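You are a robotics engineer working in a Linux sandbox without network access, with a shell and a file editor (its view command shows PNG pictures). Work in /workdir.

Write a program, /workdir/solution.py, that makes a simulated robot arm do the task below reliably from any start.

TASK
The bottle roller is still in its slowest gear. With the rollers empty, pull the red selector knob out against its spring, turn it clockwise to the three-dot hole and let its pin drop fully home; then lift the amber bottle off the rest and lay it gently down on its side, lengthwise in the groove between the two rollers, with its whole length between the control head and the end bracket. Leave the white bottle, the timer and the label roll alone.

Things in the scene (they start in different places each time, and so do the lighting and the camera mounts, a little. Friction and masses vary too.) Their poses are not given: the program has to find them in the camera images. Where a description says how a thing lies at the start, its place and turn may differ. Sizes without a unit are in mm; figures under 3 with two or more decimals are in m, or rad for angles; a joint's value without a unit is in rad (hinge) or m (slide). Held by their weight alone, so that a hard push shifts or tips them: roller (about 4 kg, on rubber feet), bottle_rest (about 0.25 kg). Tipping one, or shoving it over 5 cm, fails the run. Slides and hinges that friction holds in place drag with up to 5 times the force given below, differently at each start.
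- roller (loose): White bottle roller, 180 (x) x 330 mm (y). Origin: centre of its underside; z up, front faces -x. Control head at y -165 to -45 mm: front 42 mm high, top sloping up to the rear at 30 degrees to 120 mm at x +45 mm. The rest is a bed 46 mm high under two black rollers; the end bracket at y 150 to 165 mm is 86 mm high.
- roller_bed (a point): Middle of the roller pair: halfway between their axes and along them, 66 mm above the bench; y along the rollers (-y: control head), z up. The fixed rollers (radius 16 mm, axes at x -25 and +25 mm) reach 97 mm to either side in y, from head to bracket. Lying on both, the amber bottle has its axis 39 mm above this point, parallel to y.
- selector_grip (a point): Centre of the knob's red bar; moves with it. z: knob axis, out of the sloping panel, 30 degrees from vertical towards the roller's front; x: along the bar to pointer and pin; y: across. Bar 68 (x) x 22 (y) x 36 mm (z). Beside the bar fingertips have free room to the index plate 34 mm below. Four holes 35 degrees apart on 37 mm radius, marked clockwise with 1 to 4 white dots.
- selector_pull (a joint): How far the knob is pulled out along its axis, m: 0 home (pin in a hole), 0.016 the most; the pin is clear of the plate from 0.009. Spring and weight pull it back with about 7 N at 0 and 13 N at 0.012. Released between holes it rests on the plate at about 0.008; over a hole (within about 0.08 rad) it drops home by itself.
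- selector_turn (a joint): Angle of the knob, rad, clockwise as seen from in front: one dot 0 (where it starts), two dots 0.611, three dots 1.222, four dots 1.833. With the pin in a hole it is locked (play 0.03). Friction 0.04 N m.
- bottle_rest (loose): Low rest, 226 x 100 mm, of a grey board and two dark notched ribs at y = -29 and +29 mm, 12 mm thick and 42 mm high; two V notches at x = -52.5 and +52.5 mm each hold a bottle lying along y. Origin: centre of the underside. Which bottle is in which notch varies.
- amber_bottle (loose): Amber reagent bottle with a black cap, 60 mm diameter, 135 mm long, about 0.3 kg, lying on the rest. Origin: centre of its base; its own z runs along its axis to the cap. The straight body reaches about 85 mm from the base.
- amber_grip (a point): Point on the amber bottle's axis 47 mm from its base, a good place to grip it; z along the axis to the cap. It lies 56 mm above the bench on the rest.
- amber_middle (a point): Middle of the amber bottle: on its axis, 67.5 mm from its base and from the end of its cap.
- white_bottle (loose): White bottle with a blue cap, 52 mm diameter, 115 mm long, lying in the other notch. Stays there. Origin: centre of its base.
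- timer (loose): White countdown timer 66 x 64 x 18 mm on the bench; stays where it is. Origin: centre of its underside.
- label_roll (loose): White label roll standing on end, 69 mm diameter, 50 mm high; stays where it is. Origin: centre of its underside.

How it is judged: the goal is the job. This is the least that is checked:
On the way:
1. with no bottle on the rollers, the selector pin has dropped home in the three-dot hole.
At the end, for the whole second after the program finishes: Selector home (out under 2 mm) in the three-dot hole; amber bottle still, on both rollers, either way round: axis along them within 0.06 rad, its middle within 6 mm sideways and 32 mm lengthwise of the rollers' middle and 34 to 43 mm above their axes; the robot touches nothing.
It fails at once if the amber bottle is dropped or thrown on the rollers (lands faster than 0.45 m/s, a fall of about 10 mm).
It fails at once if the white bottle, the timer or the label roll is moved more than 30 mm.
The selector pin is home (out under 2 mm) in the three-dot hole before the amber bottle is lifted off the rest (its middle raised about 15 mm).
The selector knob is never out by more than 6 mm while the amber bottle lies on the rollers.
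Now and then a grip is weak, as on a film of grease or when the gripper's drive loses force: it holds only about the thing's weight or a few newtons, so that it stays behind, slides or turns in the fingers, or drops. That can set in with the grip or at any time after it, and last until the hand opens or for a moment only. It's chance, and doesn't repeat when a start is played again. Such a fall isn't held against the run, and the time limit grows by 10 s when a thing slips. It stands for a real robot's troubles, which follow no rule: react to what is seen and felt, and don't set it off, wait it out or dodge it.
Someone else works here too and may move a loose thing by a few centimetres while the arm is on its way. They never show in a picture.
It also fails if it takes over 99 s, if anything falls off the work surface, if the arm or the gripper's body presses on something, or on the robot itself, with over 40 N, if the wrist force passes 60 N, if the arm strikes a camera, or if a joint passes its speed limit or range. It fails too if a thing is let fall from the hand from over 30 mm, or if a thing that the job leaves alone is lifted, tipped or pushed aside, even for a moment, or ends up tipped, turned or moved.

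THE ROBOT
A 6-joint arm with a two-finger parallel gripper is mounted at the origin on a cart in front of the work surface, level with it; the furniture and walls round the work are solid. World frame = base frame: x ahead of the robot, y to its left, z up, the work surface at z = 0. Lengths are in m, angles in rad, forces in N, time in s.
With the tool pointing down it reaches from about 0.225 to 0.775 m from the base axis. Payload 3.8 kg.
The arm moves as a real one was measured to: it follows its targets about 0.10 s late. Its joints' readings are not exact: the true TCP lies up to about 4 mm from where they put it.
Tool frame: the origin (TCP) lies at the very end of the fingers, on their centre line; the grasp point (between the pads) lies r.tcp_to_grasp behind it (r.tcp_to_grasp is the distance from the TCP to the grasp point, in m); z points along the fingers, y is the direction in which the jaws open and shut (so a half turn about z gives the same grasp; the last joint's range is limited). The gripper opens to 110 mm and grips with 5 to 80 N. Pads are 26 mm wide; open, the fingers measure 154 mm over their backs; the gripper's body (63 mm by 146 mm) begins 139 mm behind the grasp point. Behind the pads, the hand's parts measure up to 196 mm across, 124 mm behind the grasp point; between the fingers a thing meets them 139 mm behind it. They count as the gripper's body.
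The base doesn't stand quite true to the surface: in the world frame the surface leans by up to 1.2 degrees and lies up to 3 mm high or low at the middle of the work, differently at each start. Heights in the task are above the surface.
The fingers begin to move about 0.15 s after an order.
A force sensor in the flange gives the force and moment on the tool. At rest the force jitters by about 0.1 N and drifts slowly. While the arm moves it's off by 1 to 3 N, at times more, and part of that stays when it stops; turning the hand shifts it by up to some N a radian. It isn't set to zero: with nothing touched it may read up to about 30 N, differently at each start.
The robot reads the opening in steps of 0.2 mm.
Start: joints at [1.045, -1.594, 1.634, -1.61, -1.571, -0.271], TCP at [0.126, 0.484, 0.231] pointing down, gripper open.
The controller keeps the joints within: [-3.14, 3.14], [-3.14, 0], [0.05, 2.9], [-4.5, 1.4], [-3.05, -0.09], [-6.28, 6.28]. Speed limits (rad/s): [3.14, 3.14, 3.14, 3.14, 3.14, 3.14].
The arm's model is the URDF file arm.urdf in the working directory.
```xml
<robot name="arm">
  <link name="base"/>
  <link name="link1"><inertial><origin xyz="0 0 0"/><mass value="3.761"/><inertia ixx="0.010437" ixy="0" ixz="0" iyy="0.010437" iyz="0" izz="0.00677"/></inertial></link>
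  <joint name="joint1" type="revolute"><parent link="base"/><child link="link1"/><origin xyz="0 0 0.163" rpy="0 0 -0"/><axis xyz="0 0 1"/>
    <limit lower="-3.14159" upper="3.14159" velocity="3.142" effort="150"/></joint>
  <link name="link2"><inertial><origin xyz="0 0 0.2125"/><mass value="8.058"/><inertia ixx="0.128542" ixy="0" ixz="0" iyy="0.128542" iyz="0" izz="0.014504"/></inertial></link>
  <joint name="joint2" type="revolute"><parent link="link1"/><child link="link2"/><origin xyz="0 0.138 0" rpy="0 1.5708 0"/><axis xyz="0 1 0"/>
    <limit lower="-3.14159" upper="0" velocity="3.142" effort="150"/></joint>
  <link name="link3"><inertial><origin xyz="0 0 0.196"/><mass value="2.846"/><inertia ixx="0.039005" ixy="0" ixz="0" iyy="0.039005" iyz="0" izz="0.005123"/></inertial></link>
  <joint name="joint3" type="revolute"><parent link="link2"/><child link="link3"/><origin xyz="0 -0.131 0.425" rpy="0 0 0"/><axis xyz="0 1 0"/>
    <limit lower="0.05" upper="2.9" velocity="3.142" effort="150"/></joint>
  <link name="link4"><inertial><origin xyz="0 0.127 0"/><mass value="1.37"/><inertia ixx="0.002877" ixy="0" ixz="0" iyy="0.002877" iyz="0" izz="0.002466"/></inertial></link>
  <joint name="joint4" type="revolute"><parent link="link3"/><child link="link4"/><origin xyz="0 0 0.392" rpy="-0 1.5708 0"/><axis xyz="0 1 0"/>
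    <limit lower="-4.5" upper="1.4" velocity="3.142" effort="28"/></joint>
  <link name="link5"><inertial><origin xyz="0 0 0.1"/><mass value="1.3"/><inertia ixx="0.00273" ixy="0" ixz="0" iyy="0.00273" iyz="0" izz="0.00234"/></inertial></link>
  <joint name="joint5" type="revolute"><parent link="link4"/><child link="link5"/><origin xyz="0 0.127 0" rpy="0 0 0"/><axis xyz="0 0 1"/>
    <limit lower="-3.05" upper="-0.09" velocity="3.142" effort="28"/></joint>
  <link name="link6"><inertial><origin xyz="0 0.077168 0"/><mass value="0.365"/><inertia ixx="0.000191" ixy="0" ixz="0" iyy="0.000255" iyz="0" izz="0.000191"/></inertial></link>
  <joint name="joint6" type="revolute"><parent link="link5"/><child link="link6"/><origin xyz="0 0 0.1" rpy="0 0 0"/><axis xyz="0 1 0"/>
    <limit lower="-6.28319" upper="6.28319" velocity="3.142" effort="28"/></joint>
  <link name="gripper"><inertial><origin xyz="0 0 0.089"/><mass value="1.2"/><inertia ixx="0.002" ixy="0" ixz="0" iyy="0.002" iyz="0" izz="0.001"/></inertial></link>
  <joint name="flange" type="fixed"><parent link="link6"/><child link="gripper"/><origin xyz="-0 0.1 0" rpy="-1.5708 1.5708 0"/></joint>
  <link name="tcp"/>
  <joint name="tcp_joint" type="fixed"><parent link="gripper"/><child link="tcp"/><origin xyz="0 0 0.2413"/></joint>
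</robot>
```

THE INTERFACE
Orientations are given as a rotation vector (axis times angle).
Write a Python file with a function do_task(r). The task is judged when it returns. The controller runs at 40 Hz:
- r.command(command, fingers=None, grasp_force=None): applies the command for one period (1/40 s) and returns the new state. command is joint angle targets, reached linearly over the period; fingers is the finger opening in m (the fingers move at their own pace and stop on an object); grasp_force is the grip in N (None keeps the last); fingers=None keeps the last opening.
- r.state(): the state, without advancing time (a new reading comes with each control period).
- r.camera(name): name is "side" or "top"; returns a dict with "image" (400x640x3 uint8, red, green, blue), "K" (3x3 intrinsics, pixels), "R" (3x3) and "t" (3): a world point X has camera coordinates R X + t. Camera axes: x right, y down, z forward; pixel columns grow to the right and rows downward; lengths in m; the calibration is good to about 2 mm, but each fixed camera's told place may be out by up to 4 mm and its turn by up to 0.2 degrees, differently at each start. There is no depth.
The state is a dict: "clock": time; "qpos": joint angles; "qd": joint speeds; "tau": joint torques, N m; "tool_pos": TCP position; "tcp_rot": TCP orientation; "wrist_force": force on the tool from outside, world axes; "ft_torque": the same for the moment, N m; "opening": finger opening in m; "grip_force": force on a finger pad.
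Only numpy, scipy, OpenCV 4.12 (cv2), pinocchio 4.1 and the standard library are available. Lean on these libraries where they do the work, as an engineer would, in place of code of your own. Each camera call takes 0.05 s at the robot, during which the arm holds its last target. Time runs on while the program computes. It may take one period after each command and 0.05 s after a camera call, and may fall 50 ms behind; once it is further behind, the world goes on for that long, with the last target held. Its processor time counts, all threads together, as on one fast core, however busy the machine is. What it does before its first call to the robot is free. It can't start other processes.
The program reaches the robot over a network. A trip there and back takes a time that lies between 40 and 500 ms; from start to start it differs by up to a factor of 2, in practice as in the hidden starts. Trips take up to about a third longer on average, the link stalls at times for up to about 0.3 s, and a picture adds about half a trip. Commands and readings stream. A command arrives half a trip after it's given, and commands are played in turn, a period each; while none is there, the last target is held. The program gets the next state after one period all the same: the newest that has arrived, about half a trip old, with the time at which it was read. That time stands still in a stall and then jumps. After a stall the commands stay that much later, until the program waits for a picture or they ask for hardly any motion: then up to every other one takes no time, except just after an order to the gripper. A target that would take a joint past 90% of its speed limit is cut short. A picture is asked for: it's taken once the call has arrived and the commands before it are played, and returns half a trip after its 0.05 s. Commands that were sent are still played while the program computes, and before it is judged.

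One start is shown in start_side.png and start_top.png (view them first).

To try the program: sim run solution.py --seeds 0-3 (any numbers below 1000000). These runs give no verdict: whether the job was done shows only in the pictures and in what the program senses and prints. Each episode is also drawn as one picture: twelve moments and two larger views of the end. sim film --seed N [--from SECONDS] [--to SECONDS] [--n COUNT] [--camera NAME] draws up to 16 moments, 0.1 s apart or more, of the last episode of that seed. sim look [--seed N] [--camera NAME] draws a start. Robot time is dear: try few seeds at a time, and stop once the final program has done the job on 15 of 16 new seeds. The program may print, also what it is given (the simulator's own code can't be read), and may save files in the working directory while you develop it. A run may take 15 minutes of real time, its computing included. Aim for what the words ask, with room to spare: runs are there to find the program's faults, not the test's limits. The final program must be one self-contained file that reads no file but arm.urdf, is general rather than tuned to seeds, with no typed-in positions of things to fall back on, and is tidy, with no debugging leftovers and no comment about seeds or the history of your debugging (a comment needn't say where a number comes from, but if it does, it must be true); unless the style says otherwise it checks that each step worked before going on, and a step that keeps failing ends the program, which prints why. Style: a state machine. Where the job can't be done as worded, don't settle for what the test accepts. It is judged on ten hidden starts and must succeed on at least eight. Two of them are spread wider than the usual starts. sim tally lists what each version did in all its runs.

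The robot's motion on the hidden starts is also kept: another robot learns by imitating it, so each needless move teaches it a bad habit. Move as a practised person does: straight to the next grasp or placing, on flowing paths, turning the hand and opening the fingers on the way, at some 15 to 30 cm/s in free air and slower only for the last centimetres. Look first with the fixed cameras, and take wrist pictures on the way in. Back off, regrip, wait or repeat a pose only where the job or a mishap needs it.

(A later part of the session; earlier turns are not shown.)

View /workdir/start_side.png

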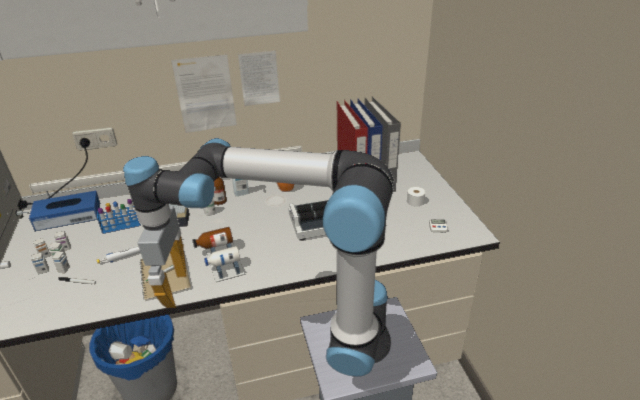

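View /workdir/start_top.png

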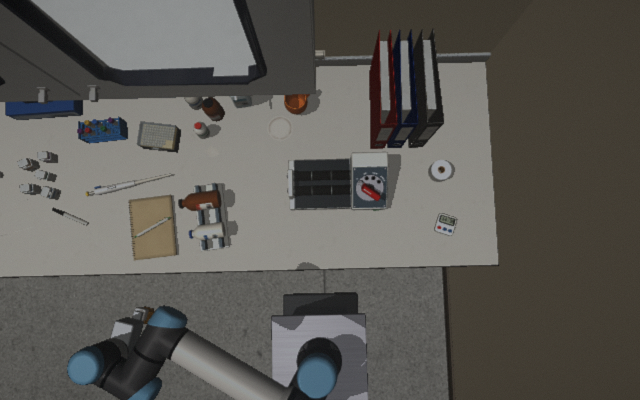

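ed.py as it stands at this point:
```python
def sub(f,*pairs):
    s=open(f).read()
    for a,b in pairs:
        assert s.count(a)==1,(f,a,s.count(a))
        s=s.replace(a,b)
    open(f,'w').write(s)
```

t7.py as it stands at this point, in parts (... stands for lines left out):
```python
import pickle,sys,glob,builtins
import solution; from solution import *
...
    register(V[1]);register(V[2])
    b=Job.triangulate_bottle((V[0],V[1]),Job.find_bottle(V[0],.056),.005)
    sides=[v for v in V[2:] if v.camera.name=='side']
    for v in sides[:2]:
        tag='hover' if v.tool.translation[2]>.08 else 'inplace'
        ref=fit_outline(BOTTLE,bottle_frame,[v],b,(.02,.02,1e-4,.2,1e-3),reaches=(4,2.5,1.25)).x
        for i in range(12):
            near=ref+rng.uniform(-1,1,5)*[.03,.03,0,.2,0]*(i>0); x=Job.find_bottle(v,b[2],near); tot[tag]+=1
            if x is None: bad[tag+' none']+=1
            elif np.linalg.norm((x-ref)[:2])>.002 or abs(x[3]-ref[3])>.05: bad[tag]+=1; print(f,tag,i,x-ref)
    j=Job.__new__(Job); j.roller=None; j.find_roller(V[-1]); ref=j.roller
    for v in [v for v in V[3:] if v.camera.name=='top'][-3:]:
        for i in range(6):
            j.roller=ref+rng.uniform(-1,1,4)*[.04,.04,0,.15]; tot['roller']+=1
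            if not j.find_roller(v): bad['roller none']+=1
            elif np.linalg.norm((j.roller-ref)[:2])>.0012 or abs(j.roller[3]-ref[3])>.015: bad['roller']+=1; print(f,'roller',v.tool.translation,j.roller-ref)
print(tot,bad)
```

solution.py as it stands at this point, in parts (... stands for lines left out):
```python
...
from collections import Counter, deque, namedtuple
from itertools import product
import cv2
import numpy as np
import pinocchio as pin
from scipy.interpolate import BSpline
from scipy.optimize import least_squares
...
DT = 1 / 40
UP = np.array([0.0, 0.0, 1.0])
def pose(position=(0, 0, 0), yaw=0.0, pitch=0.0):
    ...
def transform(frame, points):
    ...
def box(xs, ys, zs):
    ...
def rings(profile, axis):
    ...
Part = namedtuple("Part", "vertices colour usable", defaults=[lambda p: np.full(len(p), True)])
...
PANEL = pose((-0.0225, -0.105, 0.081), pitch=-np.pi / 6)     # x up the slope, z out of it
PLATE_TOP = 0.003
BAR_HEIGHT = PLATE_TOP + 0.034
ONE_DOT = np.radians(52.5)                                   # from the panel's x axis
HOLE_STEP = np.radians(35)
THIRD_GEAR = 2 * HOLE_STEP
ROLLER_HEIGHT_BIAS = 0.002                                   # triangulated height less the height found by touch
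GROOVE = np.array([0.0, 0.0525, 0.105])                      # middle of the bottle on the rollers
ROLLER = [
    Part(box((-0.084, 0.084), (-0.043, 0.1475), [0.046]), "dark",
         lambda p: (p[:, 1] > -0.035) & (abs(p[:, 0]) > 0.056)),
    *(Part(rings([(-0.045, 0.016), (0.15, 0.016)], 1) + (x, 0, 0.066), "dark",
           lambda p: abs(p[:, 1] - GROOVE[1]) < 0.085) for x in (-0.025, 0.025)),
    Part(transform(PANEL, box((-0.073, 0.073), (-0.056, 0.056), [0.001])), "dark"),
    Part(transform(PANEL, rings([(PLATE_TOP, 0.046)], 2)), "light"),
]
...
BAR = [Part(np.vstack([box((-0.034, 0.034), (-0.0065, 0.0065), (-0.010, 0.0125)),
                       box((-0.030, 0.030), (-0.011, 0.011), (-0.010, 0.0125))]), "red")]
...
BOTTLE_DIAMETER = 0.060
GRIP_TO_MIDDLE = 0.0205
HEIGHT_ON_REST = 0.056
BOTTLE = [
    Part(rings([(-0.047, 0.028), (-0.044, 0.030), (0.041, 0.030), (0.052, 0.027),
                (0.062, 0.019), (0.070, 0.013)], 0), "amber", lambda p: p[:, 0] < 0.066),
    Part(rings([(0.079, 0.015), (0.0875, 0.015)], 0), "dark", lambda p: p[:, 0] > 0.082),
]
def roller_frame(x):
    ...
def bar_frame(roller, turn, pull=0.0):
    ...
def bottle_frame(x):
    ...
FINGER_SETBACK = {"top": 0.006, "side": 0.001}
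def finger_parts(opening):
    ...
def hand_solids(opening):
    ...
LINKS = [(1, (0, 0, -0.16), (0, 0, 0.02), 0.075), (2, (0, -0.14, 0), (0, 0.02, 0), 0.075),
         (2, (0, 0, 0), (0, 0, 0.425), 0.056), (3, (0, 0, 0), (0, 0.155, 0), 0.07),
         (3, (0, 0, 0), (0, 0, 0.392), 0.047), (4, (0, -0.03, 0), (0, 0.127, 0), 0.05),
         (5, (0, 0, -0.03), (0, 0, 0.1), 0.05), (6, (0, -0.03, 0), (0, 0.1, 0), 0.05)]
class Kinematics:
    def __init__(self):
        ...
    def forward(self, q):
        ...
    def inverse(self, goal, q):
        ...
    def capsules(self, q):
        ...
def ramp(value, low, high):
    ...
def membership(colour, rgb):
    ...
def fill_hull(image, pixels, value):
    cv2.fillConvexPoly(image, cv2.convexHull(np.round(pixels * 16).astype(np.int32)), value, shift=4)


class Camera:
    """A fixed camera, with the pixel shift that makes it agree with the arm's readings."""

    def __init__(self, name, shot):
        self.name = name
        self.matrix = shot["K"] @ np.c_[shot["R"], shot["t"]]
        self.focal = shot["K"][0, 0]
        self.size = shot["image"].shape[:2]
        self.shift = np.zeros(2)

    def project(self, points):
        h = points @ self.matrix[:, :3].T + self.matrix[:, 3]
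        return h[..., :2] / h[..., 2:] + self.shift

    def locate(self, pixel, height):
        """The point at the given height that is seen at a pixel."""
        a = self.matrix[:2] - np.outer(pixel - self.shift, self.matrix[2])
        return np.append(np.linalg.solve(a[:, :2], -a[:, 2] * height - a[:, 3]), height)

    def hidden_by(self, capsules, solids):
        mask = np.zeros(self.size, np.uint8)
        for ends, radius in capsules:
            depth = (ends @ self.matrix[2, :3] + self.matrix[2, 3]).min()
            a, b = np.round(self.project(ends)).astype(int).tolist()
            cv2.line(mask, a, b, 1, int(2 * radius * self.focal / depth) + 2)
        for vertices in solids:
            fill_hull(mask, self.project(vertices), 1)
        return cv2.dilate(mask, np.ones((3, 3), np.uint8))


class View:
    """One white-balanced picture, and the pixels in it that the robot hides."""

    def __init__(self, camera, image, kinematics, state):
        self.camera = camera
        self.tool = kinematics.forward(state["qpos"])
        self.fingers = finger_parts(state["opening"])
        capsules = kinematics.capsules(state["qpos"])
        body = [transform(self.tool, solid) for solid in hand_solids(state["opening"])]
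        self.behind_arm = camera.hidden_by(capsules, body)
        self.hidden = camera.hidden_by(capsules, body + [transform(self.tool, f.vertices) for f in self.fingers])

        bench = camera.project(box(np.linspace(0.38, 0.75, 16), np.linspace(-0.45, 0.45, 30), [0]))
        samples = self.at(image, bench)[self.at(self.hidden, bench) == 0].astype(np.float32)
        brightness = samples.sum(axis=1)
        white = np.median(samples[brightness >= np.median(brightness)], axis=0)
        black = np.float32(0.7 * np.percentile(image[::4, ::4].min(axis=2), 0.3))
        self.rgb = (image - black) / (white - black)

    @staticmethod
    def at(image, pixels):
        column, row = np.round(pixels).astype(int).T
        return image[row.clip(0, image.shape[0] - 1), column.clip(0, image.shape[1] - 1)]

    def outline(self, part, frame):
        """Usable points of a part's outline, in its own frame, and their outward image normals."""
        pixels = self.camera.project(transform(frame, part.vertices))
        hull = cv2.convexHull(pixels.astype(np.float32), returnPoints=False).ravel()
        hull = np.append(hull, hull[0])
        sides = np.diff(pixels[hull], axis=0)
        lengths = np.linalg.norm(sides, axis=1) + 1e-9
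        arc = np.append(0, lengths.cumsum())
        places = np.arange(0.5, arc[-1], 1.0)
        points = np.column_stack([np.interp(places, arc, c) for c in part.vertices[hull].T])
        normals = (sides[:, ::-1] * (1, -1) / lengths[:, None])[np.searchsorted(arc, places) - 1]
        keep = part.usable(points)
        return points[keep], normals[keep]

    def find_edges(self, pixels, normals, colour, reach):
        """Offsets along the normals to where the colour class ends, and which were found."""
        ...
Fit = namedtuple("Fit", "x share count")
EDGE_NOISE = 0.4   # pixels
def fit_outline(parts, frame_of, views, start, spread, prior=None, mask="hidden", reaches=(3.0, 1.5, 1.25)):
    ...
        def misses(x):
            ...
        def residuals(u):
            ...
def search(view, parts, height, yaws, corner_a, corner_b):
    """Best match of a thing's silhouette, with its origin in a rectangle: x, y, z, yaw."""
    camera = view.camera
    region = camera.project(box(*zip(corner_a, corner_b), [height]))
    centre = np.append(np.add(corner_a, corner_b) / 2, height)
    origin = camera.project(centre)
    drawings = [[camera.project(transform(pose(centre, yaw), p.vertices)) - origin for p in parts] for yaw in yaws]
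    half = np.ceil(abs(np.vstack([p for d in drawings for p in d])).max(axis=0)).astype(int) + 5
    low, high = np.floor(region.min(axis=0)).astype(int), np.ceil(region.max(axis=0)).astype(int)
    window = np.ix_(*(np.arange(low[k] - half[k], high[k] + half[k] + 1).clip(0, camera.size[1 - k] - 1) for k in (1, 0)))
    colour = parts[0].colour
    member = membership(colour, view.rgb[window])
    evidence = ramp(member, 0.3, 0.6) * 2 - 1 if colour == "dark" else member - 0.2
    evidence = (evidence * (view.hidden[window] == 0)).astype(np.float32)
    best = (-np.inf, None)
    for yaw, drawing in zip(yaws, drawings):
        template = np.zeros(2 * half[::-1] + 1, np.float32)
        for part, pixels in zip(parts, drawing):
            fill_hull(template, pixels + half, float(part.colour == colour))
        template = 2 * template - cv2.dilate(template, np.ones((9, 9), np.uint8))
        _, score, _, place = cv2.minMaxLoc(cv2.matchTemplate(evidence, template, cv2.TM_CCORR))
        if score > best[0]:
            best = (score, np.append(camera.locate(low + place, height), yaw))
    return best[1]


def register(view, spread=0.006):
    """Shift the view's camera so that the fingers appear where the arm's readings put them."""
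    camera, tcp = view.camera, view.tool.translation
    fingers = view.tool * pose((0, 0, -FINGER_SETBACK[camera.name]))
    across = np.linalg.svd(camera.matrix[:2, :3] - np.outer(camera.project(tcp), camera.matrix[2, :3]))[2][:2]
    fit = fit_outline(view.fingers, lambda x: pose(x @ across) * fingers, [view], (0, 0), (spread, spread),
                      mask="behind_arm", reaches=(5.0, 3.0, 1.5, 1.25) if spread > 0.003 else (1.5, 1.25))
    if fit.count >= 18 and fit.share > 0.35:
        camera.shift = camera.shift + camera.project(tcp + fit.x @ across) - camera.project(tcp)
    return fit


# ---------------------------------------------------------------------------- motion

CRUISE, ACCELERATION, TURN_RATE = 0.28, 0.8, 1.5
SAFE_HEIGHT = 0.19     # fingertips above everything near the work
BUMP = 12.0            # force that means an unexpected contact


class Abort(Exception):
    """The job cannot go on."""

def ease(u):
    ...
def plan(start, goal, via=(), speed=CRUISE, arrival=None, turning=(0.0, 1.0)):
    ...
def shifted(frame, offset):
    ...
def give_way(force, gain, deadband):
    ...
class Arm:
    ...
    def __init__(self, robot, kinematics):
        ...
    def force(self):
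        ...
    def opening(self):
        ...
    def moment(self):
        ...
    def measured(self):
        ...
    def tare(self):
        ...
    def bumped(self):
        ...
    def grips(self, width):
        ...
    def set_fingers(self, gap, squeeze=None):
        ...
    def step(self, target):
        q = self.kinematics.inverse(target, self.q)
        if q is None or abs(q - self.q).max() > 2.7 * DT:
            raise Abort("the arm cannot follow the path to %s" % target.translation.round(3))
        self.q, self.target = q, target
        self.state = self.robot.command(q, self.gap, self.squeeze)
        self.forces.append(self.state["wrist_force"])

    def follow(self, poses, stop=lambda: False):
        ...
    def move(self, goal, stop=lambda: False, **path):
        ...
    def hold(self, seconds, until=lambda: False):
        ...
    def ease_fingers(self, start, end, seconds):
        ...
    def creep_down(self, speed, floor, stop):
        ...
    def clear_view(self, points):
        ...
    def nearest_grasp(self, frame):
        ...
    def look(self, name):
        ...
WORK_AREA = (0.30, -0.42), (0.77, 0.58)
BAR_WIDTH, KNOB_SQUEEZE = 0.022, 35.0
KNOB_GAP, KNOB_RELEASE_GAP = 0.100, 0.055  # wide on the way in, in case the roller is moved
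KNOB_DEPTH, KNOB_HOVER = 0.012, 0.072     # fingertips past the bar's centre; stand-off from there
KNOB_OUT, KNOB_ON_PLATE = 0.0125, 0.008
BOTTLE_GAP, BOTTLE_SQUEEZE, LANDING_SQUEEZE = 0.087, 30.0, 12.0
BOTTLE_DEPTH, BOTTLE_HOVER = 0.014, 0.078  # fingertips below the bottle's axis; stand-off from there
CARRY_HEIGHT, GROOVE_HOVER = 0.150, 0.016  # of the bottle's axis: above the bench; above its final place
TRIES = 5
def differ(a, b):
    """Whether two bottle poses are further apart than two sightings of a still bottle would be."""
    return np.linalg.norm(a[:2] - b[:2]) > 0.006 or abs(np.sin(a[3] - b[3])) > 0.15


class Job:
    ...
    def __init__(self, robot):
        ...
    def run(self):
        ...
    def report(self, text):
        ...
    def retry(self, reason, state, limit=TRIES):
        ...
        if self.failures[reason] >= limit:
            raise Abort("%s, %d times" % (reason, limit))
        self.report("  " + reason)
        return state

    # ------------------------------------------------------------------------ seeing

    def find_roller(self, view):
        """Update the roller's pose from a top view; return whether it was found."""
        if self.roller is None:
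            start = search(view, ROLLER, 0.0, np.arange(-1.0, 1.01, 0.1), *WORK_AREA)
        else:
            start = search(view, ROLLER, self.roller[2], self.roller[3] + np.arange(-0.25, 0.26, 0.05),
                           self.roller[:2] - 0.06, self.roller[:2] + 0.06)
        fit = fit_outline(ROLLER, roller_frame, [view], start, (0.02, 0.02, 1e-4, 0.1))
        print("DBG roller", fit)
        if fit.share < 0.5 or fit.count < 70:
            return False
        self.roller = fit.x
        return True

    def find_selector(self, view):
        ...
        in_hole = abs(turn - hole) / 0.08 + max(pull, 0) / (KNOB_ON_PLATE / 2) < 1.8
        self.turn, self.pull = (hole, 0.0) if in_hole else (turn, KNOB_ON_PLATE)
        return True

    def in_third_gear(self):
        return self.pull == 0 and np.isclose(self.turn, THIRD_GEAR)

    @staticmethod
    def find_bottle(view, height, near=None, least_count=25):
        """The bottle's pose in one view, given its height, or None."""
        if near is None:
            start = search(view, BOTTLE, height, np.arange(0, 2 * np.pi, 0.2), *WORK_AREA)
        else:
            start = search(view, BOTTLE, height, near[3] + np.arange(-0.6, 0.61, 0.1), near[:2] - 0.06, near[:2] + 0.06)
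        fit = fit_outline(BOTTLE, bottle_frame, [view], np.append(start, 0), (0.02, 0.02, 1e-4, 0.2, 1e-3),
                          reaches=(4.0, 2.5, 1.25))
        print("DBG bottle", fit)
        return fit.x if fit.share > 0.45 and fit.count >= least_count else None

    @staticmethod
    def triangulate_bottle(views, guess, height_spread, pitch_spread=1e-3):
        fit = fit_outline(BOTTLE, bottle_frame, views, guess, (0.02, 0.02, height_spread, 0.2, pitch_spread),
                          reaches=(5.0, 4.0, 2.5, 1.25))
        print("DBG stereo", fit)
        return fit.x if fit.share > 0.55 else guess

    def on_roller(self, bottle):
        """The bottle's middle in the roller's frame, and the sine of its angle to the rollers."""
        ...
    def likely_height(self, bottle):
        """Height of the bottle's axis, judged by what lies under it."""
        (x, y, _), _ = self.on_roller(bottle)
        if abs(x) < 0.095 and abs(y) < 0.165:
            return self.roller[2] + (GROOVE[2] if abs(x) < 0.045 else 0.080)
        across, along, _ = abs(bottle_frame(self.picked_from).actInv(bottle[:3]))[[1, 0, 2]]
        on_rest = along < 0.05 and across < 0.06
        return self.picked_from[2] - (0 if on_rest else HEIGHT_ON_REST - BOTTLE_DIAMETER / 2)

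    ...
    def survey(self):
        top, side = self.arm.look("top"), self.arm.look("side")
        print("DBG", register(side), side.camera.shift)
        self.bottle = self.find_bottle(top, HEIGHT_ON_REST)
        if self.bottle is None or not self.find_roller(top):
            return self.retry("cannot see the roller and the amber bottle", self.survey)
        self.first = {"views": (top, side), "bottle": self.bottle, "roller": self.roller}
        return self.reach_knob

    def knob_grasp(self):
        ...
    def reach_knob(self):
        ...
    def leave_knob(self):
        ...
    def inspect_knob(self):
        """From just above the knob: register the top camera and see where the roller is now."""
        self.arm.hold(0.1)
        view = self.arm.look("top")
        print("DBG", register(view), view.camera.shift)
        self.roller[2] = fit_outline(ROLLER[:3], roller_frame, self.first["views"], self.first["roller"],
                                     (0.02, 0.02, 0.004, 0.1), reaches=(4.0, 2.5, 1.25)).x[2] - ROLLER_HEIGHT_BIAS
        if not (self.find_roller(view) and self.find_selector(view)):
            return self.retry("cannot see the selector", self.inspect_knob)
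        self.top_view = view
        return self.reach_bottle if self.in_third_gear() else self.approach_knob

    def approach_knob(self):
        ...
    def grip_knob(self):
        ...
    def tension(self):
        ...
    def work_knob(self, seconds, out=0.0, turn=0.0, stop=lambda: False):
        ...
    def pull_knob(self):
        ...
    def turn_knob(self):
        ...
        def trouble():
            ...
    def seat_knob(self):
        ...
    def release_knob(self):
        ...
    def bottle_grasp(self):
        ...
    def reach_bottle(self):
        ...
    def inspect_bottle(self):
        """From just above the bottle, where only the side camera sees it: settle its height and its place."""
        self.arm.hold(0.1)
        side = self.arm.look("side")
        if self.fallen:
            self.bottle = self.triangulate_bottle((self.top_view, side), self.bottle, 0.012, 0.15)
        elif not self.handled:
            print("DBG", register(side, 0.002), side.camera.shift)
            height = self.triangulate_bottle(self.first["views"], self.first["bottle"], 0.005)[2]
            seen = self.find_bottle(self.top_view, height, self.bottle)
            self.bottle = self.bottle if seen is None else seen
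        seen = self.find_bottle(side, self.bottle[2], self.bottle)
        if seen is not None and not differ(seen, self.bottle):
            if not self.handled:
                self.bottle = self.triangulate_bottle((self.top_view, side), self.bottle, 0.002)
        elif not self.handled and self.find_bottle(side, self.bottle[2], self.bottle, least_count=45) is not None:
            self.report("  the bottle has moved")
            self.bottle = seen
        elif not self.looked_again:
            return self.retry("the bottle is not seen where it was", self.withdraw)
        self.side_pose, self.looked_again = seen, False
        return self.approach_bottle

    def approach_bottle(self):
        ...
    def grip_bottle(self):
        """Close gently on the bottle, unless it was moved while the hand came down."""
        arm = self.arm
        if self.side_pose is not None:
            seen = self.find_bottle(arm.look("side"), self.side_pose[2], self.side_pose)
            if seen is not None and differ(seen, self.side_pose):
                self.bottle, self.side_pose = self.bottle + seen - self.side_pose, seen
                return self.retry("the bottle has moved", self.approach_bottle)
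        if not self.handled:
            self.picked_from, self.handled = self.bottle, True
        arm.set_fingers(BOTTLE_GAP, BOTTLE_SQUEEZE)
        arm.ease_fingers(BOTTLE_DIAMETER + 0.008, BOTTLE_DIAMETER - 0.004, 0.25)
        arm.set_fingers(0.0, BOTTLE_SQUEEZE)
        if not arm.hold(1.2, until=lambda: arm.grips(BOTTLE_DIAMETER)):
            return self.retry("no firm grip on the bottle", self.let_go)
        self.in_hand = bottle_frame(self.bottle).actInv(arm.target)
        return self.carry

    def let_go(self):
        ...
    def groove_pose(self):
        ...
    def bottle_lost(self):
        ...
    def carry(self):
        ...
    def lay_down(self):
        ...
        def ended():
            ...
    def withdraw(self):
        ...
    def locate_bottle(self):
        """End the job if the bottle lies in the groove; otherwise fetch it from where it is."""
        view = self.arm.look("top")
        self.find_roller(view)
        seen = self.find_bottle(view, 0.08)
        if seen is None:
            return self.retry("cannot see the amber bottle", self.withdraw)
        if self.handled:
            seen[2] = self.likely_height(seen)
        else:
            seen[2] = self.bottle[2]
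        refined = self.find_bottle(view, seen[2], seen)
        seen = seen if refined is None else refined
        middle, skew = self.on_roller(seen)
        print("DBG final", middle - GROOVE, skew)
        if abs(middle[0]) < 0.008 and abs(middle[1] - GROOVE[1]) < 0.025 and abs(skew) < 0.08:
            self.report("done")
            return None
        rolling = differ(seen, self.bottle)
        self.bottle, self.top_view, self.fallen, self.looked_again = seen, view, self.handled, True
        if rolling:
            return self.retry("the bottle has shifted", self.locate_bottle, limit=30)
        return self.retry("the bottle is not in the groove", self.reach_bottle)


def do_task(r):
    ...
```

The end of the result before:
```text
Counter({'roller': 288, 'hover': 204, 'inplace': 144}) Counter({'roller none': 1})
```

```bash
cd /workdir; python3 - <<'E'
from ed import sub
sub('t7.py',("            near=ref+","            h0=v.hidden; v.hidden=h0|np.roll(h0,rng.integers(-7,8,2),(0,1))*(tag=='inplace')\n            near=ref+"),("tot[tag]+=1\n","tot[tag]+=1; v.hidden=h0\n"),("for i in range(6):","for i in range(2):"),(">.002 or abs(x[3]-ref[3])>.05",">.004 or abs(x[3]-ref[3])>.1"))
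E
OMP_NUM_THREADS=1 python3 t7.py
python3 - <<'E'
from ed import sub
sub('p1.py',('''    """Best match of a thing's silhouette, with its origin in a rectangle: x, y, z, yaw."""''','''    """Match a thing's silhouette, its origin within a rectangle: one (x, y, z, yaw) for each yaw, best first."""'''),
("    best = (-np.inf, None)\n","    matches = []\n"),
('''        if score > best[0]:
            best = (score, np.append(camera.locate(low + place, height), yaw))
    return best[1]
''','''        matches.append((score, np.append(camera.locate(low + place, height), yaw)))
    return [x for _, x in sorted(matches, key=lambda match: -match[0])]
'''))
s=open('p3.py').read()
i=s.index("    @staticmethod\n    def find_bottle"); j=s.index("    @staticmethod\n    def triangulate")
s=s[:i]+'''    @staticmethod
    def find_bottle(view, height, near=None, least_count=25):
        """The bottle's pose in one view, given its height, or None."""
        if near is None:
            starts = search(view, BOTTLE, height, np.arange(0, 2 * np.pi, 0.2), *WORK_AREA)[:3]
        else:
            yaws = near[3] + np.arange(-0.36, 0.37, 0.12)
            starts = search(view, BOTTLE, height, yaws, near[:2] - 0.06, near[:2] + 0.06)[:2]
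            starts.append(np.array([*near[:2], height, near[3]]))
        fits = [fit_outline(BOTTLE, bottle_frame, [view], np.append(start, 0), (0.02, 0.02, 1e-4, 0.2, 1e-3),
                            reaches=(4.0, 2.5, 1.25)) for start in starts]
        fit = max(fits, key=lambda f: f.count)
        print("DBG bottle", fit)
        return fit.x if fit.share > 0.5 and fit.count >= least_count else None

'''+s[j:]
open('p3.py','w').write(s)
sub('p3.py',("np.arange(-1.0, 1.01, 0.1), *WORK_AREA)","np.arange(-1.0, 1.01, 0.1), *WORK_AREA)[0]"),("self.roller[:2] + 0.06)","self.roller[:2] + 0.06)[0]"),
('''            self.bottle = self.triangulate_bottle((self.top_view, side), self.bottle, 0.012, 0.15)
''','''            seen = self.find_bottle(side, self.bottle[2], self.bottle, least_count=45)
            if seen is not None:
                self.bottle[:3] = intersect(self.top_view.camera, self.bottle[:3], side.camera, seen[:3])
                self.bottle = self.triangulate_bottle((self.top_view, side), self.bottle, 0.005, 0.15)
'''),
('''        seen = self.find_bottle(view, 0.08)
''','''        seen = self.find_bottle(view, 0.105)
        if seen is None:
            seen = self.find_bottle(view, 0.045)
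'''),
)
sub('p1.py',("def register(",'''def intersect(camera, point, other_camera, other_point):
    """The place on the camera's ray through point that is nearest the other camera's ray."""
    pixel, other_pixel = camera.project(point), other_camera.project(other_point)
    heights = np.arange(0.02, 0.13, 0.002)
    height = min(heights, key=lambda z: np.linalg.norm(camera.locate(pixel, z) - other_camera.locate(other_pixel, z)))
    return camera.locate(pixel, height)


def register('''))
E
cat p1.py p2.py p3.py > solution.py; OMP_NUM_THREADS=1 python3 t7.py
```

```text
data/run40748.pkl inplace 7 [-0.008 -0.001  0.    -0.201  0.   ]
data/run47093.pkl inplace 4 [-0.002  0.001  0.     0.109 -0.   ]
data/run47093.pkl inplace 7 [-0.002  0.001  0.     0.111 -0.   ]
data/run72375.pkl inplace 6 [-0.016  0.    -0.    -0.398  0.   ]
Counter({'hover': 204, 'inplace': 144, 'roller': 96}) Counter({'inplace none': 13, 'inplace': 4})
data/run47093.pkl inplace 1 [-0.004  0.002  0.     0.174 -0.   ]
Counter({'hover': 204, 'inplace': 144, 'roller': 96}) Counter({'inplace none': 6, 'inplace': 1})
```

```bash
cd /workdir; python3 - <<'E'
from ed import sub
import re
sub('p1.py',('''    if fit.count >= 18 and fit.share > 0.35:
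        camera.shift = camera.shift + camera.project(tcp + fit.x @ across) - camera.project(tcp)
    return fit
''','''    if fit.count < 18 or fit.share < 0.35:
        return False
    camera.shift = camera.shift + camera.project(tcp + fit.x @ across) - camera.project(tcp)
    return True
'''),('''    """Shift the view's camera so that the fingers appear where the arm's readings put them."""''','''    """Shift the view's camera so that the fingers appear where the arm's readings put them.

    spread is the error to expect, in m. Returns whether the fingers were found.
    """'''))
sub('p2.py',("0.28, 0.8, 1.5","0.28, 0.8, 1.3"),('''abs(q - self.q).max() > 2.7 * DT:''','''abs(q - self.q).max() > 0.3:'''),
('''        self.q, self.target = q, target
        self.state = self.robot.command(q, self.gap, self.squeeze)
        self.forces.append(self.state["wrist_force"])
''','''        periods = 1 + int(abs(q - self.q).max() / (JOINT_SPEED * DT))
        for command in np.linspace(self.q, q, periods + 1)[1:]:
            self.state = self.robot.command(command, self.gap, self.squeeze)
            self.forces.append(self.state["wrist_force"])
        self.q, self.target = q, target
'''),("SAFE_HEIGHT = 0.19 ","JOINT_SPEED = 2.5\nSAFE_HEIGHT = 0.19 "))
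sub('p3.py',('print("DBG", register(side), side.camera.shift)','self.align_camera(side)'),
('print("DBG", register(view), view.camera.shift)','self.align_camera(view)'),
('print("DBG", register(side, 0.002), side.camera.shift)','self.align_camera(side, 0.002)'),
("    def find_roller(self, view):",'''    def align_camera(self, view, spread=0.006):
        if not register(view, spread):
            self.report("  no fingers seen by the %s camera: keeping its calibration" % view.camera.name)

    def find_roller(self, view):'''),
('''arm.look("side"), self.side_pose[2], self.side_pose)
            if seen is not None and differ(seen, self.side_pose):''','''arm.look("side"), self.side_pose[2], self.side_pose, least_count=32)
            if seen is not None and np.linalg.norm(seen[:2] - self.side_pose[:2]) > SIGHTING_ERROR:'''),
("TRIES = 5\n","SIGHTING_ERROR = 0.006\nTRIES = 5\n"),("b[:2]) > 0.006","b[:2]) > SIGHTING_ERROR"),
('''            self.report("done")''','''            self.report("done: the bottle lies %.0f mm across and %.0f mm along from the rollers' middle"
                        % (middle[0] * 1000, (middle[1] - GROOVE[1]) * 1000))'''),
('''        across, along, _ = abs(bottle_frame(self.picked_from).actInv(bottle[:3]))[[1, 0, 2]]''','''        along, across, _ = abs(bottle_frame(self.picked_from).actInv(bottle[:3]))'''),
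('''        if self.handled:
            seen[2] = self.likely_height(seen)
        else:
            seen[2] = self.bottle[2]
''','''        seen[2] = self.likely_height(seen) if self.handled else self.bottle[2]
'''),
('''        return self.retry("the bottle is not in the groove"''','''        return self.retry("the bottle is not in the groove yet"'''))
sub('p1.py',("def register(view, spread=0.006):","def register(view, spread):"))
s=open('p3.py').read(); s=re.sub(r' *print\("DBG.*\n','',s); open('p3.py','w').write(s)
E
cat p1.py p2.py p3.py > solution.py; grep -n DBG solution.py; awk 'length>120{print FILENAME": "FNR": "length}' solution.py; sed -n '/^# -* motion/,$p' solution.py
```

```text
solution.py: 305: 122
# ---------------------------------------------------------------------------- motion

CRUISE, ACCELERATION, TURN_RATE = 0.28, 0.8, 1.3
JOINT_SPEED = 2.5
SAFE_HEIGHT = 0.19     # fingertips above everything near the work
BUMP = 12.0            # force that means an unexpected contact


class Abort(Exception):
    """The job cannot go on."""


def ease(u):
    u = np.clip(u, 0, 1)
    return u * u * (3 - 2 * u)


def plan(start, goal, via=(), speed=CRUISE, arrival=None, turning=(0.0, 1.0)):
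    """Tool poses, one for each period, along a spline that rounds off the via points.

    arrival is a speed for the last centimetre; turning is the part of the path in which the hand turns.
    """
    corners = np.array([start.translation, *via, goal.translation])
    degree = min(2, len(corners) - 1)
    knots = np.r_[np.zeros(degree), np.linspace(0, 1, len(corners) - degree + 1), np.ones(degree)]
    points = BSpline(knots, corners, degree)(np.linspace(0, 1, 200))
    arc = np.append(0, (np.linalg.norm(np.diff(points, axis=0), axis=1) + 1e-8).cumsum())
    length = arc[-1]
    turn = pin.log3(start.rotation.T @ goal.rotation)
    speed = min(speed, TURN_RATE * length * (turning[1] - turning[0]) / (np.linalg.norm(turn) + 1e-9))
    middle = (arc[1:] + arc[:-1]) / 2
    pace = np.minimum(speed, np.sqrt(2 * ACCELERATION * np.minimum(middle, length - middle)))
    if arrival:
        pace = np.minimum(pace, np.sqrt(arrival ** 2 + ACCELERATION * np.maximum(length - middle - 0.01, 0)))
    times = np.append(0, (np.diff(arc) / pace).cumsum())
    smoothing = 5
    along = np.interp(np.arange(2 - smoothing, times[-1] / DT + smoothing) * DT, times, arc)
    along = np.convolve(along, np.ones(smoothing) / smoothing, "valid")
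    positions = np.column_stack([np.interp(along, arc, c) for c in points.T])
    shares = ease((along / length - turning[0]) / (turning[1] - turning[0]))
    return [pin.SE3(start.rotation @ pin.exp3(turn * u), p) for p, u in zip(positions, shares)]


def shifted(frame, offset):
    return pin.SE3(frame.rotation, frame.translation + offset)


def give_way(force, gain, deadband):
    """One period's displacement in the direction of a force."""
    size = np.linalg.norm(force)
    return force / max(size, 1e-9) * min(gain * max(size - deadband, 0.0), 0.008) * DT


class Arm:
    """Streams tool poses to the robot and keeps its latest readings."""

    def __init__(self, robot, kinematics):
        self.robot, self.kinematics = robot, kinematics
        self.state = robot.state()
        self.q = np.array(self.state["qpos"])
        self.target = kinematics.forward(self.q)
        self.forces = deque([self.state["wrist_force"]], maxlen=3)
        self.gap, self.squeeze = None, None
        self.cameras = {}
        self.tare()

    @property
    def force(self):
        return np.mean(self.forces, axis=0) - self.bias

    @property
    def opening(self):
        return self.state["opening"]

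    @property
    def moment(self):
        return self.state["ft_torque"] - self.moment_bias

    @property
    def measured(self):
        return self.kinematics.forward(self.state["qpos"])

    def tare(self):
        self.bias, self.moment_bias = np.mean(self.forces, axis=0), np.array(self.state["ft_torque"])

    def bumped(self):
        return np.linalg.norm(self.force) > BUMP

    def grips(self, width):
        """Whether the fingers press firmly on something of about this width."""
        return abs(self.opening - width) < 0.006 and self.state["grip_force"] > 0.7 * self.squeeze

    def set_fingers(self, gap, squeeze=None):
        self.gap, self.squeeze = gap, squeeze

    def step(self, target):
        q = self.kinematics.inverse(target, self.q)
        if q is None or abs(q - self.q).max() > 0.3:
            raise Abort("the arm cannot follow the path to %s" % target.translation.round(3))
        periods = 1 + int(abs(q - self.q).max() / (JOINT_SPEED * DT))
        for command in np.linspace(self.q, q, periods + 1)[1:]:
            self.state = self.robot.command(command, self.gap, self.squeeze)
            self.forces.append(self.state["wrist_force"])
        self.q, self.target = q, target

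    def follow(self, poses, stop=lambda: False):
        """Play the poses. If stop() comes true, brake along them and return False."""
        for i, target in enumerate(poses):
            stride = np.linalg.norm(target.translation - self.target.translation)
            self.step(target)
            if stop():
                periods = int(stride / DT / (2 * ACCELERATION) / DT)
                for place in i + np.linspace(1, 0, periods + 2)[1:-1].cumsum():
                    if place < len(poses) - 1:
                        self.step(pin.SE3.Interpolate(poses[int(place)], poses[int(place) + 1], place % 1))
                return False
        return True

    def move(self, goal, stop=lambda: False, **path):
        return self.follow(plan(self.target, goal, **path), stop)

    def hold(self, seconds, until=lambda: False):
        """Stand still; return whether until() came true in time."""
        return not self.follow([self.target] * round(seconds / DT), until)

    def ease_fingers(self, start, end, seconds):
        for gap in np.linspace(start, end, round(seconds / DT)):
            self.gap = gap
            self.step(self.target)

    def creep_down(self, speed, floor, stop):
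        """Sink until stop() comes true (True) or the tool is at height floor (False).

        The target waits when the readings fall behind, so a stalled link cannot make it press hard.
        """
        for _ in range(round(10 / DT)):
            if stop():
                return True
            if self.target.translation[2] < floor:
                break
            lead = self.measured.translation[2] - self.target.translation[2]
            self.step(shifted(self.target, -UP * speed * DT * (lead < 0.4 * speed)))
        return False

    def clear_view(self, points):
        """The nearest pose, hand upright, from which the arm leaves the points in the top camera's sight."""
        camera, here = self.cameras["top"], self.target
        upright = pin.SE3(pose(yaw=np.arctan2(*here.rotation[1::-1, 0])).rotation @ np.diag([1.0, -1, -1]),
                          np.append(here.translation[:2], SAFE_HEIGHT))
        best = (np.inf, upright)
        for distance, bearing in product((0.13, 0.17, 0.22, 0.28), np.radians([180, 150, 210, 120, 240, 90, 270])):
            goal = shifted(upright, distance * np.array([np.cos(bearing), np.sin(bearing), 0]))
            x, y, _ = goal.translation
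            q = self.kinematics.inverse(goal, self.q) if 0.25 < x < 0.56 and 0.32 < np.hypot(x, y) < 0.65 else None
            if q is not None:
                solids = [transform(goal, solid) for solid in hand_solids(self.opening)]
                hidden = View.at(camera.hidden_by(self.kinematics.capsules(q), solids), camera.project(points)).sum()
                if hidden == 0:
                    return goal
                best = min(best, (hidden, goal), key=lambda b: b[0])
        return best[1]

    def nearest_grasp(self, frame):
        """Of the two tool poses that close across a frame's y axis from above, the one nearer the wrist's turn."""
        options = [frame * pin.SE3(np.diag(d), np.zeros(3)) for d in ([1.0, -1, -1], [-1.0, 1, -1])]
        solutions = [(self.kinematics.inverse(o, self.q), o) for o in options]
        solutions = [(abs(q[5] - self.q[5]), o) for q, o in solutions if q is not None]
        if not solutions:
            raise Abort("%s is out of reach" % frame.translation.round(3))
        return min(solutions, key=lambda s: s[0])[1]

    def look(self, name):
        shot = self.robot.camera(name)
        self.state = self.robot.state()
        self.forces.extend([self.state["wrist_force"]] * 2)
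        if name not in self.cameras:
            self.cameras[name] = Camera(name, shot)
        return View(self.cameras[name], shot["image"], self.kinematics, self.state)


# ---------------------------------------------------------------------------- the job

WORK_AREA = (0.30, -0.42), (0.77, 0.58)
BAR_WIDTH, KNOB_SQUEEZE = 0.022, 35.0
KNOB_GAP, KNOB_RELEASE_GAP = 0.100, 0.055  # wide on the way in, in case the roller is moved
KNOB_DEPTH, KNOB_HOVER = 0.012, 0.072     # fingertips past the bar's centre; stand-off from there
KNOB_OUT, KNOB_ON_PLATE = 0.0125, 0.008
BOTTLE_GAP, BOTTLE_SQUEEZE, LANDING_SQUEEZE = 0.087, 30.0, 12.0
BOTTLE_DEPTH, BOTTLE_HOVER = 0.014, 0.078  # fingertips below the bottle's axis; stand-off from there
CARRY_HEIGHT, GROOVE_HOVER = 0.150, 0.016  # of the bottle's axis: above the bench; above its final place
SIGHTING_ERROR = 0.006
TRIES = 5


def differ(a, b):
    """Whether two bottle poses are further apart than two sightings of a still bottle would be."""
    return np.linalg.norm(a[:2] - b[:2]) > SIGHTING_ERROR or abs(np.sin(a[3] - b[3])) > 0.15


class Job:
    """Each state is a method that does one step, checks it and returns the next state."""

    def __init__(self, robot):
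        self.arm = Arm(robot, Kinematics())
        self.failures = Counter()
        self.roller = self.bottle = None      # pose parameters
        self.turn, self.pull = 0.0, 0.0       # selector
        self.first = None                     # views and poses from the survey
        self.top_view = None                  # the latest in which the bottle was found
        self.handled = self.fallen = False    # whether the bottle has been gripped; has left its notch
        self.in_hand = None                   # the tool's pose in the bottle's frame
        self.side_pose = None                 # the bottle as the side camera last saw it
        self.picked_from = None               # its pose on the rest
        self.looked_again = False             # whether the hand has just stood aside for the top camera

    def run(self):
        state = self.survey
        while state:
            self.report(state.__name__)
            state = state()

    def report(self, text):
        print("%5.1f s  %s" % (self.arm.state["clock"], text))

    def retry(self, reason, state, limit=TRIES):
        self.failures[reason] += 1
        if self.failures[reason] >= limit:
            raise Abort("%s, %d times" % (reason, limit))
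        self.report("  " + reason)
        return state

    # ------------------------------------------------------------------------ seeing

    def align_camera(self, view, spread=0.006):
        if not register(view, spread):
            self.report("  no fingers seen by the %s camera: keeping its calibration" % view.camera.name)

    def find_roller(self, view):
        """Update the roller's pose from a top view; return whether it was found."""
        if self.roller is None:
            start = search(view, ROLLER, 0.0, np.arange(-1.0, 1.01, 0.1), *WORK_AREA)[0]
        else:
            start = search(view, ROLLER, self.roller[2], self.roller[3] + np.arange(-0.25, 0.26, 0.05),
                           self.roller[:2] - 0.06, self.roller[:2] + 0.06)[0]
        fit = fit_outline(ROLLER, roller_frame, [view], start, (0.02, 0.02, 1e-4, 0.1))
        if fit.share < 0.5 or fit.count < 70:
            return False
        self.roller = fit.x
        return True

    def find_selector(self, view):
        """Update the selector's turn and pull from a top view; return whether it was found."""
        fits = [fit_outline(BAR, lambda x: bar_frame(self.roller, *x), [view], (self.turn + d, 0.003), (0.2, 0.008))
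                for d in (0, -0.25, 0.25)]
        fit = max(fits, key=lambda f: f.count)
        if fit.share < 0.5 or fit.count < 15:
            return False
        turn, pull = fit.x
        hole = HOLE_STEP * round(turn / HOLE_STEP)
        in_hole = abs(turn - hole) / 0.08 + max(pull, 0) / (KNOB_ON_PLATE / 2) < 1.8
        self.turn, self.pull = (hole, 0.0) if in_hole else (turn, KNOB_ON_PLATE)
        return True

    def in_third_gear(self):
        return self.pull == 0 and np.isclose(self.turn, THIRD_GEAR)

    @staticmethod
    def find_bottle(view, height, near=None, least_count=25):
        """The bottle's pose in one view, given its height, or None."""
        if near is None:
            starts = search(view, BOTTLE, height, np.arange(0, 2 * np.pi, 0.2), *WORK_AREA)[:3]
        else:
            yaws = near[3] + np.arange(-0.36, 0.37, 0.12)
            starts = search(view, BOTTLE, height, yaws, near[:2] - 0.06, near[:2] + 0.06)[:2]
            starts.append(np.array([*near[:2], height, near[3]]))
        fits = [fit_outline(BOTTLE, bottle_frame, [view], np.append(start, 0), (0.02, 0.02, 1e-4, 0.2, 1e-3),
                            reaches=(4.0, 2.5, 1.25)) for start in starts]
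        fit = max(fits, key=lambda f: f.count)
        return fit.x if fit.share > 0.5 and fit.count >= least_count else None

    @staticmethod
    def triangulate_bottle(views, guess, height_spread, pitch_spread=1e-3):
        fit = fit_outline(BOTTLE, bottle_frame, views, guess, (0.02, 0.02, height_spread, 0.2, pitch_spread),
                          reaches=(5.0, 4.0, 2.5, 1.25))
        return fit.x if fit.share > 0.55 else guess

    def on_roller(self, bottle):
        """The bottle's middle in the roller's frame, and the sine of its angle to the rollers."""
        frame = roller_frame(self.roller).actInv(bottle_frame(bottle) * pose((GRIP_TO_MIDDLE, 0, 0)))
        return frame.translation, frame.rotation[0, 0]

    def likely_height(self, bottle):
        """Height of the bottle's axis, judged by what lies under it."""
        (x, y, _), _ = self.on_roller(bottle)
        if abs(x) < 0.095 and abs(y) < 0.165:
            return self.roller[2] + (GROOVE[2] if abs(x) < 0.045 else 0.080)
        along, across, _ = abs(bottle_frame(self.picked_from).actInv(bottle[:3]))
        on_rest = along < 0.05 and across < 0.06
        return self.picked_from[2] - (0 if on_rest else HEIGHT_ON_REST - BOTTLE_DIAMETER / 2)

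    # ------------------------------------------------------------------------ the selector

    def survey(self):
        top, side = self.arm.look("top"), self.arm.look("side")
        self.align_camera(side)
        self.bottle = self.find_bottle(top, HEIGHT_ON_REST)
        if self.bottle is None or not self.find_roller(top):
            return self.retry("cannot see the roller and the amber bottle", self.survey)
        self.first = {"views": (top, side), "bottle": self.bottle, "roller": self.roller}
        return self.reach_knob

    def knob_grasp(self):
        bar = bar_frame(self.roller, self.turn, self.pull)
        return self.arm.nearest_grasp(bar * pose((0, 0, -KNOB_DEPTH))), bar.rotation[:, 2]

    def reach_knob(self):
        arm = self.arm
        grasp, axis = self.knob_grasp()
        hover = shifted(grasp, axis * KNOB_HOVER)
        start, end = arm.target.translation, hover.translation
        arm.set_fingers(KNOB_GAP)
        arm.move(hover, via=[(start + end) / 2 + (0.06, 0.03, 0.02), end + axis * 0.04 + (0, 0.03, 0)])
        return self.inspect_knob

    def leave_knob(self):
        arm = self.arm
        arm.set_fingers(KNOB_GAP)
        grasp, axis = self.knob_grasp()
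        arm.move(shifted(arm.target, axis * (KNOB_HOVER - (arm.target.translation - grasp.translation) @ axis)))
        return self.inspect_knob

    def inspect_knob(self):
        """From just above the knob: register the top camera and see where the roller is now."""
        self.arm.hold(0.1)
        view = self.arm.look("top")
        self.align_camera(view)
        self.roller[2] = fit_outline(ROLLER[:3], roller_frame, self.first["views"], self.first["roller"],
                                     (0.02, 0.02, 0.004, 0.1), reaches=(4.0, 2.5, 1.25)).x[2] - ROLLER_HEIGHT_BIAS
        if not (self.find_roller(view) and self.find_selector(view)):
            return self.retry("cannot see the selector", self.inspect_knob)
        self.top_view = view
        return self.reach_bottle if self.in_third_gear() else self.approach_knob

    def approach_knob(self):
        arm = self.arm
        grasp, axis = self.knob_grasp()
        above = (arm.target.translation - grasp.translation) @ axis
        arm.tare()
        if not arm.move(grasp, arm.bumped, via=[grasp.translation + axis * above * 0.7], speed=0.15, arrival=0.06,
                        turning=(0, 0.7)):
            return self.retry("the fingers struck something at the knob", self.leave_knob)
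        return self.grip_knob

    def grip_knob(self):
        """Close on the bar, unless the roller was moved while the hand came down."""
        arm = self.arm
        if not self.find_roller(arm.look("top")):
            return self.retry("cannot see the roller", self.leave_knob)
        if np.linalg.norm(self.knob_grasp()[0].translation - arm.target.translation) > 0.002:
            return self.retry("the roller has moved", self.approach_knob)
        arm.tare()
        arm.set_fingers(0.0, KNOB_SQUEEZE)
        if not self.work_knob(1.5, stop=lambda: arm.grips(BAR_WIDTH)):
            return self.retry("no firm grip on the knob", self.release_knob)
        return self.pull_knob

    def tension(self):
        """How hard the knob draws the hand in."""
        return self.arm.force @ self.arm.target.rotation[:, 2]

    def work_knob(self, seconds, out=0.0, turn=0.0, stop=lambda: False):
        """Pull and turn the hand about its axis, giving way sideways; return whether stop() ended it."""
        arm = self.arm
        for share in np.diff(ease(np.linspace(0, 1, round(seconds / DT) + 1))):
            sideways = arm.target.rotation.T @ arm.force * (1, 1, 0)
            arm.step(arm.target * pose(give_way(sideways, 2e-4, 2.5) - UP * out * share, turn * share))
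            self.turn += turn * share
            if stop():
                return True
        return False

    def pull_knob(self):
        if self.work_knob(0.6, out=KNOB_OUT - self.pull, stop=lambda: self.tension() > 22):
            return self.retry("the knob does not come out", self.release_knob)
        self.work_knob(0.1)
        if not self.work_knob(0.6, stop=lambda: self.tension() > 8.5):
            return self.retry("the knob slipped", self.release_knob)
        return self.turn_knob

    def turn_knob(self):
        arm = self.arm
        turn = THIRD_GEAR - self.turn

        def trouble():
            return self.tension() < 5 or abs(arm.moment @ arm.target.rotation[:, 2]) > 0.7

        if self.work_knob(0.5 + abs(turn) * 1.1, turn=turn, stop=trouble):
            return self.retry("the knob slipped or stuck", self.release_knob)
        return self.seat_knob

    def seat_knob(self):
        """Let the spring draw the pin into the hole; the hand stops a millimetre short."""
        self.work_knob(0.7, out=0.001 - KNOB_OUT, stop=lambda: self.tension() < -2)
        return self.release_knob

    def release_knob(self):
        arm = self.arm
        arm.set_fingers(KNOB_RELEASE_GAP)
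        arm.hold(0.3)
        view = arm.look("top")
        if not (self.find_roller(view) and self.find_selector(view)):
            return self.retry("cannot see the selector", self.leave_knob)
        if not self.in_third_gear():
            return self.retry("the pin is not home in the three-dot hole", self.approach_knob)
        self.top_view = view
        return self.reach_bottle

    # ------------------------------------------------------------------------ the bottle

    def bottle_grasp(self):
        bottle = bottle_frame(self.bottle)
        return self.arm.nearest_grasp(bottle * pose((0, 0, -BOTTLE_DEPTH))), bottle.rotation[:, 2]

    def reach_bottle(self):
        arm = self.arm
        if not self.handled:
            seen = self.find_bottle(self.top_view, self.bottle[2], self.bottle)
            self.bottle = self.bottle if seen is None else seen
        grasp, axis = self.bottle_grasp()
        hover = shifted(grasp, axis * BOTTLE_HOVER)
        start, end = arm.target.translation, hover.translation
        via = []
        if np.linalg.norm((end - start)[:2]) > 0.1:
            back = -arm.target.rotation[:, 2]
            out = start + back * max(SAFE_HEIGHT - start[2], 0) / back[2]
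            via = [out, out + (end - out) * (0.2, 0.2, 0), np.append(end[:2], max(end[2] + 0.02, SAFE_HEIGHT - 0.02))]
        path = plan(arm.target, hover, via, turning=(0.15, 0.95))
        arm.follow(path[:len(path) // 3])
        arm.set_fingers(BOTTLE_GAP)
        arm.follow(path[len(path) // 3:])
        return self.inspect_bottle

    def inspect_bottle(self):
        """From just above the bottle, where only the side camera sees it: settle its height and its place."""
        self.arm.hold(0.1)
        side = self.arm.look("side")
        if self.fallen:
            seen = self.find_bottle(side, self.bottle[2], self.bottle, least_count=45)
            if seen is not None:
                self.bottle[:3] = intersect(self.top_view.camera, self.bottle[:3], side.camera, seen[:3])
                self.bottle = self.triangulate_bottle((self.top_view, side), self.bottle, 0.005, 0.15)
        elif not self.handled:
            self.align_camera(side, 0.002)
            height = self.triangulate_bottle(self.first["views"], self.first["bottle"], 0.005)[2]
            seen = self.find_bottle(self.top_view, height, self.bottle)
            self.bottle = self.bottle if seen is None else seen
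        seen = self.find_bottle(side, self.bottle[2], self.bottle)
        if seen is not None and not differ(seen, self.bottle):
            if not self.handled:
                self.bottle = self.triangulate_bottle((self.top_view, side), self.bottle, 0.002)
        elif not self.handled and self.find_bottle(side, self.bottle[2], self.bottle, least_count=45) is not None:
            self.report("  the bottle has moved")
            self.bottle = seen
        elif not self.looked_again:
            return self.retry("the bottle is not seen where it was", self.withdraw)
        self.side_pose, self.looked_again = seen, False
        return self.approach_bottle

    def approach_bottle(self):
        arm = self.arm
        grasp, axis = self.bottle_grasp()
        above = (arm.target.translation - grasp.translation) @ axis
        arm.tare()
        if not arm.move(grasp, arm.bumped, via=[grasp.translation + axis * max(above * 0.75, 0.015)], speed=0.15,
                        arrival=0.06, turning=(0, 0.5)):
            return self.retry("the fingers struck something at the bottle", self.withdraw)
        return self.grip_bottle

    def grip_bottle(self):
        """Close gently on the bottle, unless it was moved while the hand came down."""
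        arm = self.arm
        if self.side_pose is not None:
            seen = self.find_bottle(arm.look("side"), self.side_pose[2], self.side_pose, least_count=32)
            if seen is not None and np.linalg.norm(seen[:2] - self.side_pose[:2]) > SIGHTING_ERROR:
                self.bottle, self.side_pose = self.bottle + seen - self.side_pose, seen
                return self.retry("the bottle has moved", self.approach_bottle)
        if not self.handled:
            self.picked_from, self.handled = self.bottle, True
        arm.set_fingers(BOTTLE_GAP, BOTTLE_SQUEEZE)
        arm.ease_fingers(BOTTLE_DIAMETER + 0.008, BOTTLE_DIAMETER - 0.004, 0.25)
        arm.set_fingers(0.0, BOTTLE_SQUEEZE)
        if not arm.hold(1.2, until=lambda: arm.grips(BOTTLE_DIAMETER)):
            return self.retry("no firm grip on the bottle", self.let_go)
        self.in_hand = bottle_frame(self.bottle).actInv(arm.target)
        return self.carry

    def let_go(self):
        """Open the hand for a new grip: on the spot if the bottle is still between the fingers."""
        between_fingers = not self.bottle_lost()
        self.arm.set_fingers(BOTTLE_GAP)
        self.arm.hold(0.3)
        if between_fingers:
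            self.arm.hold(0.7, until=lambda: self.arm.opening > BOTTLE_GAP - 0.005)
            return self.grip_bottle
        return self.withdraw if self.fallen else self.reach_bottle

    def groove_pose(self):
        """The tool's pose when the bottle lies in the middle of the groove, whichever way round is nearer."""
        options = [roller_frame(self.roller) * pose(GROOVE, yaw) * pose((-GRIP_TO_MIDDLE, 0, 0)) * self.in_hand
                   for yaw in (np.pi / 2, -np.pi / 2)]
        return max(options, key=lambda o: o.rotation[:, 0] @ self.arm.target.rotation[:, 0])

    def bottle_lost(self):
        return self.arm.opening < BOTTLE_DIAMETER - 0.008

    def carry(self):
        arm = self.arm
        hover = shifted(self.groove_pose(), UP * GROOVE_HOVER)
        start = arm.target.translation
        rise, fall = (np.append(p[:2], CARRY_HEIGHT - BOTTLE_DEPTH) for p in (start, hover.translation))
        arm.move(hover, self.bottle_lost, via=[rise, (rise + fall) / 2, fall], turning=(0.2, 0.85))
        if not self.bottle_lost():
            arm.hold(0.1)
            self.find_roller(arm.look("top"))
        if self.bottle_lost():
            stayed = np.linalg.norm((arm.measured.translation - start)[:2]) < 0.04
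            return self.retry("the bottle slipped", self.let_go if stayed else self.withdraw)
        return self.lay_down

    def lay_down(self):
        arm = self.arm
        goal = self.groove_pose()
        arm.tare()
        arm.set_fingers(0.0, LANDING_SQUEEZE)

        def ended():
            # Early contact means the bottle has tilted in the fingers: press on until it lies flat.
            early = arm.measured.translation[2] > goal.translation[2] + 0.005
            return arm.force[2] > (15 if early else 6) or self.bottle_lost()

        above = shifted(goal, UP * 0.004)
        if arm.move(above, ended, via=[goal.translation + UP * GROOVE_HOVER * 0.8], speed=0.08, arrival=0.035):
            if not arm.creep_down(0.008, goal.translation[2] - 0.02, ended):
                raise Abort("the bottle meets no rollers")
        if self.bottle_lost():
            return self.retry("the bottle slipped", self.withdraw)
        arm.step(shifted(arm.target, UP * (arm.measured.translation[2] - arm.target.translation[2]) / 2))
        arm.ease_fingers(arm.opening, BOTTLE_DIAMETER + 0.012, 0.35)
        return self.withdraw

    def withdraw(self):
        """Take the open hand up and out of the top camera's way."""
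        arm = self.arm
        here = arm.target.translation
        arm.set_fingers(BOTTLE_GAP)
        goal = arm.clear_view(box(here[0] + np.linspace(-0.04, 0.04, 3), here[1] + np.linspace(-0.09, 0.09, 5), [0.08]))
        arm.move(goal, via=[np.append(here[:2], max(here[2], SAFE_HEIGHT))], turning=(0.3, 1))
        return self.locate_bottle

    def locate_bottle(self):
        """End the job if the bottle lies in the groove; otherwise fetch it from where it is."""
        view = self.arm.look("top")
        self.find_roller(view)
        seen = self.find_bottle(view, 0.105)
        if seen is None:
            seen = self.find_bottle(view, 0.045)
        if seen is None:
            return self.retry("cannot see the amber bottle", self.withdraw)
        seen[2] = self.likely_height(seen) if self.handled else self.bottle[2]
        refined = self.find_bottle(view, seen[2], seen)
        seen = seen if refined is None else refined
        middle, skew = self.on_roller(seen)
        if abs(middle[0]) < 0.008 and abs(middle[1] - GROOVE[1]) < 0.025 and abs(skew) < 0.08:
            self.report("done: the bottle lies %.0f mm across and %.0f mm along from the rollers' middle"
                        % (middle[0] * 1000, (middle[1] - GROOVE[1]) * 1000))
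            return None
        rolling = differ(seen, self.bottle)
        self.bottle, self.top_view, self.fallen, self.looked_again = seen, view, self.handled, True
        if rolling:
            return self.retry("the bottle has shifted", self.locate_bottle, limit=30)
        return self.retry("the bottle is not in the groove yet", self.reach_bottle)


def do_task(r):
    job = Job(r)
    try:
        job.run()
    except Abort as reason:
        job.report("giving up: %s" % reason)
```

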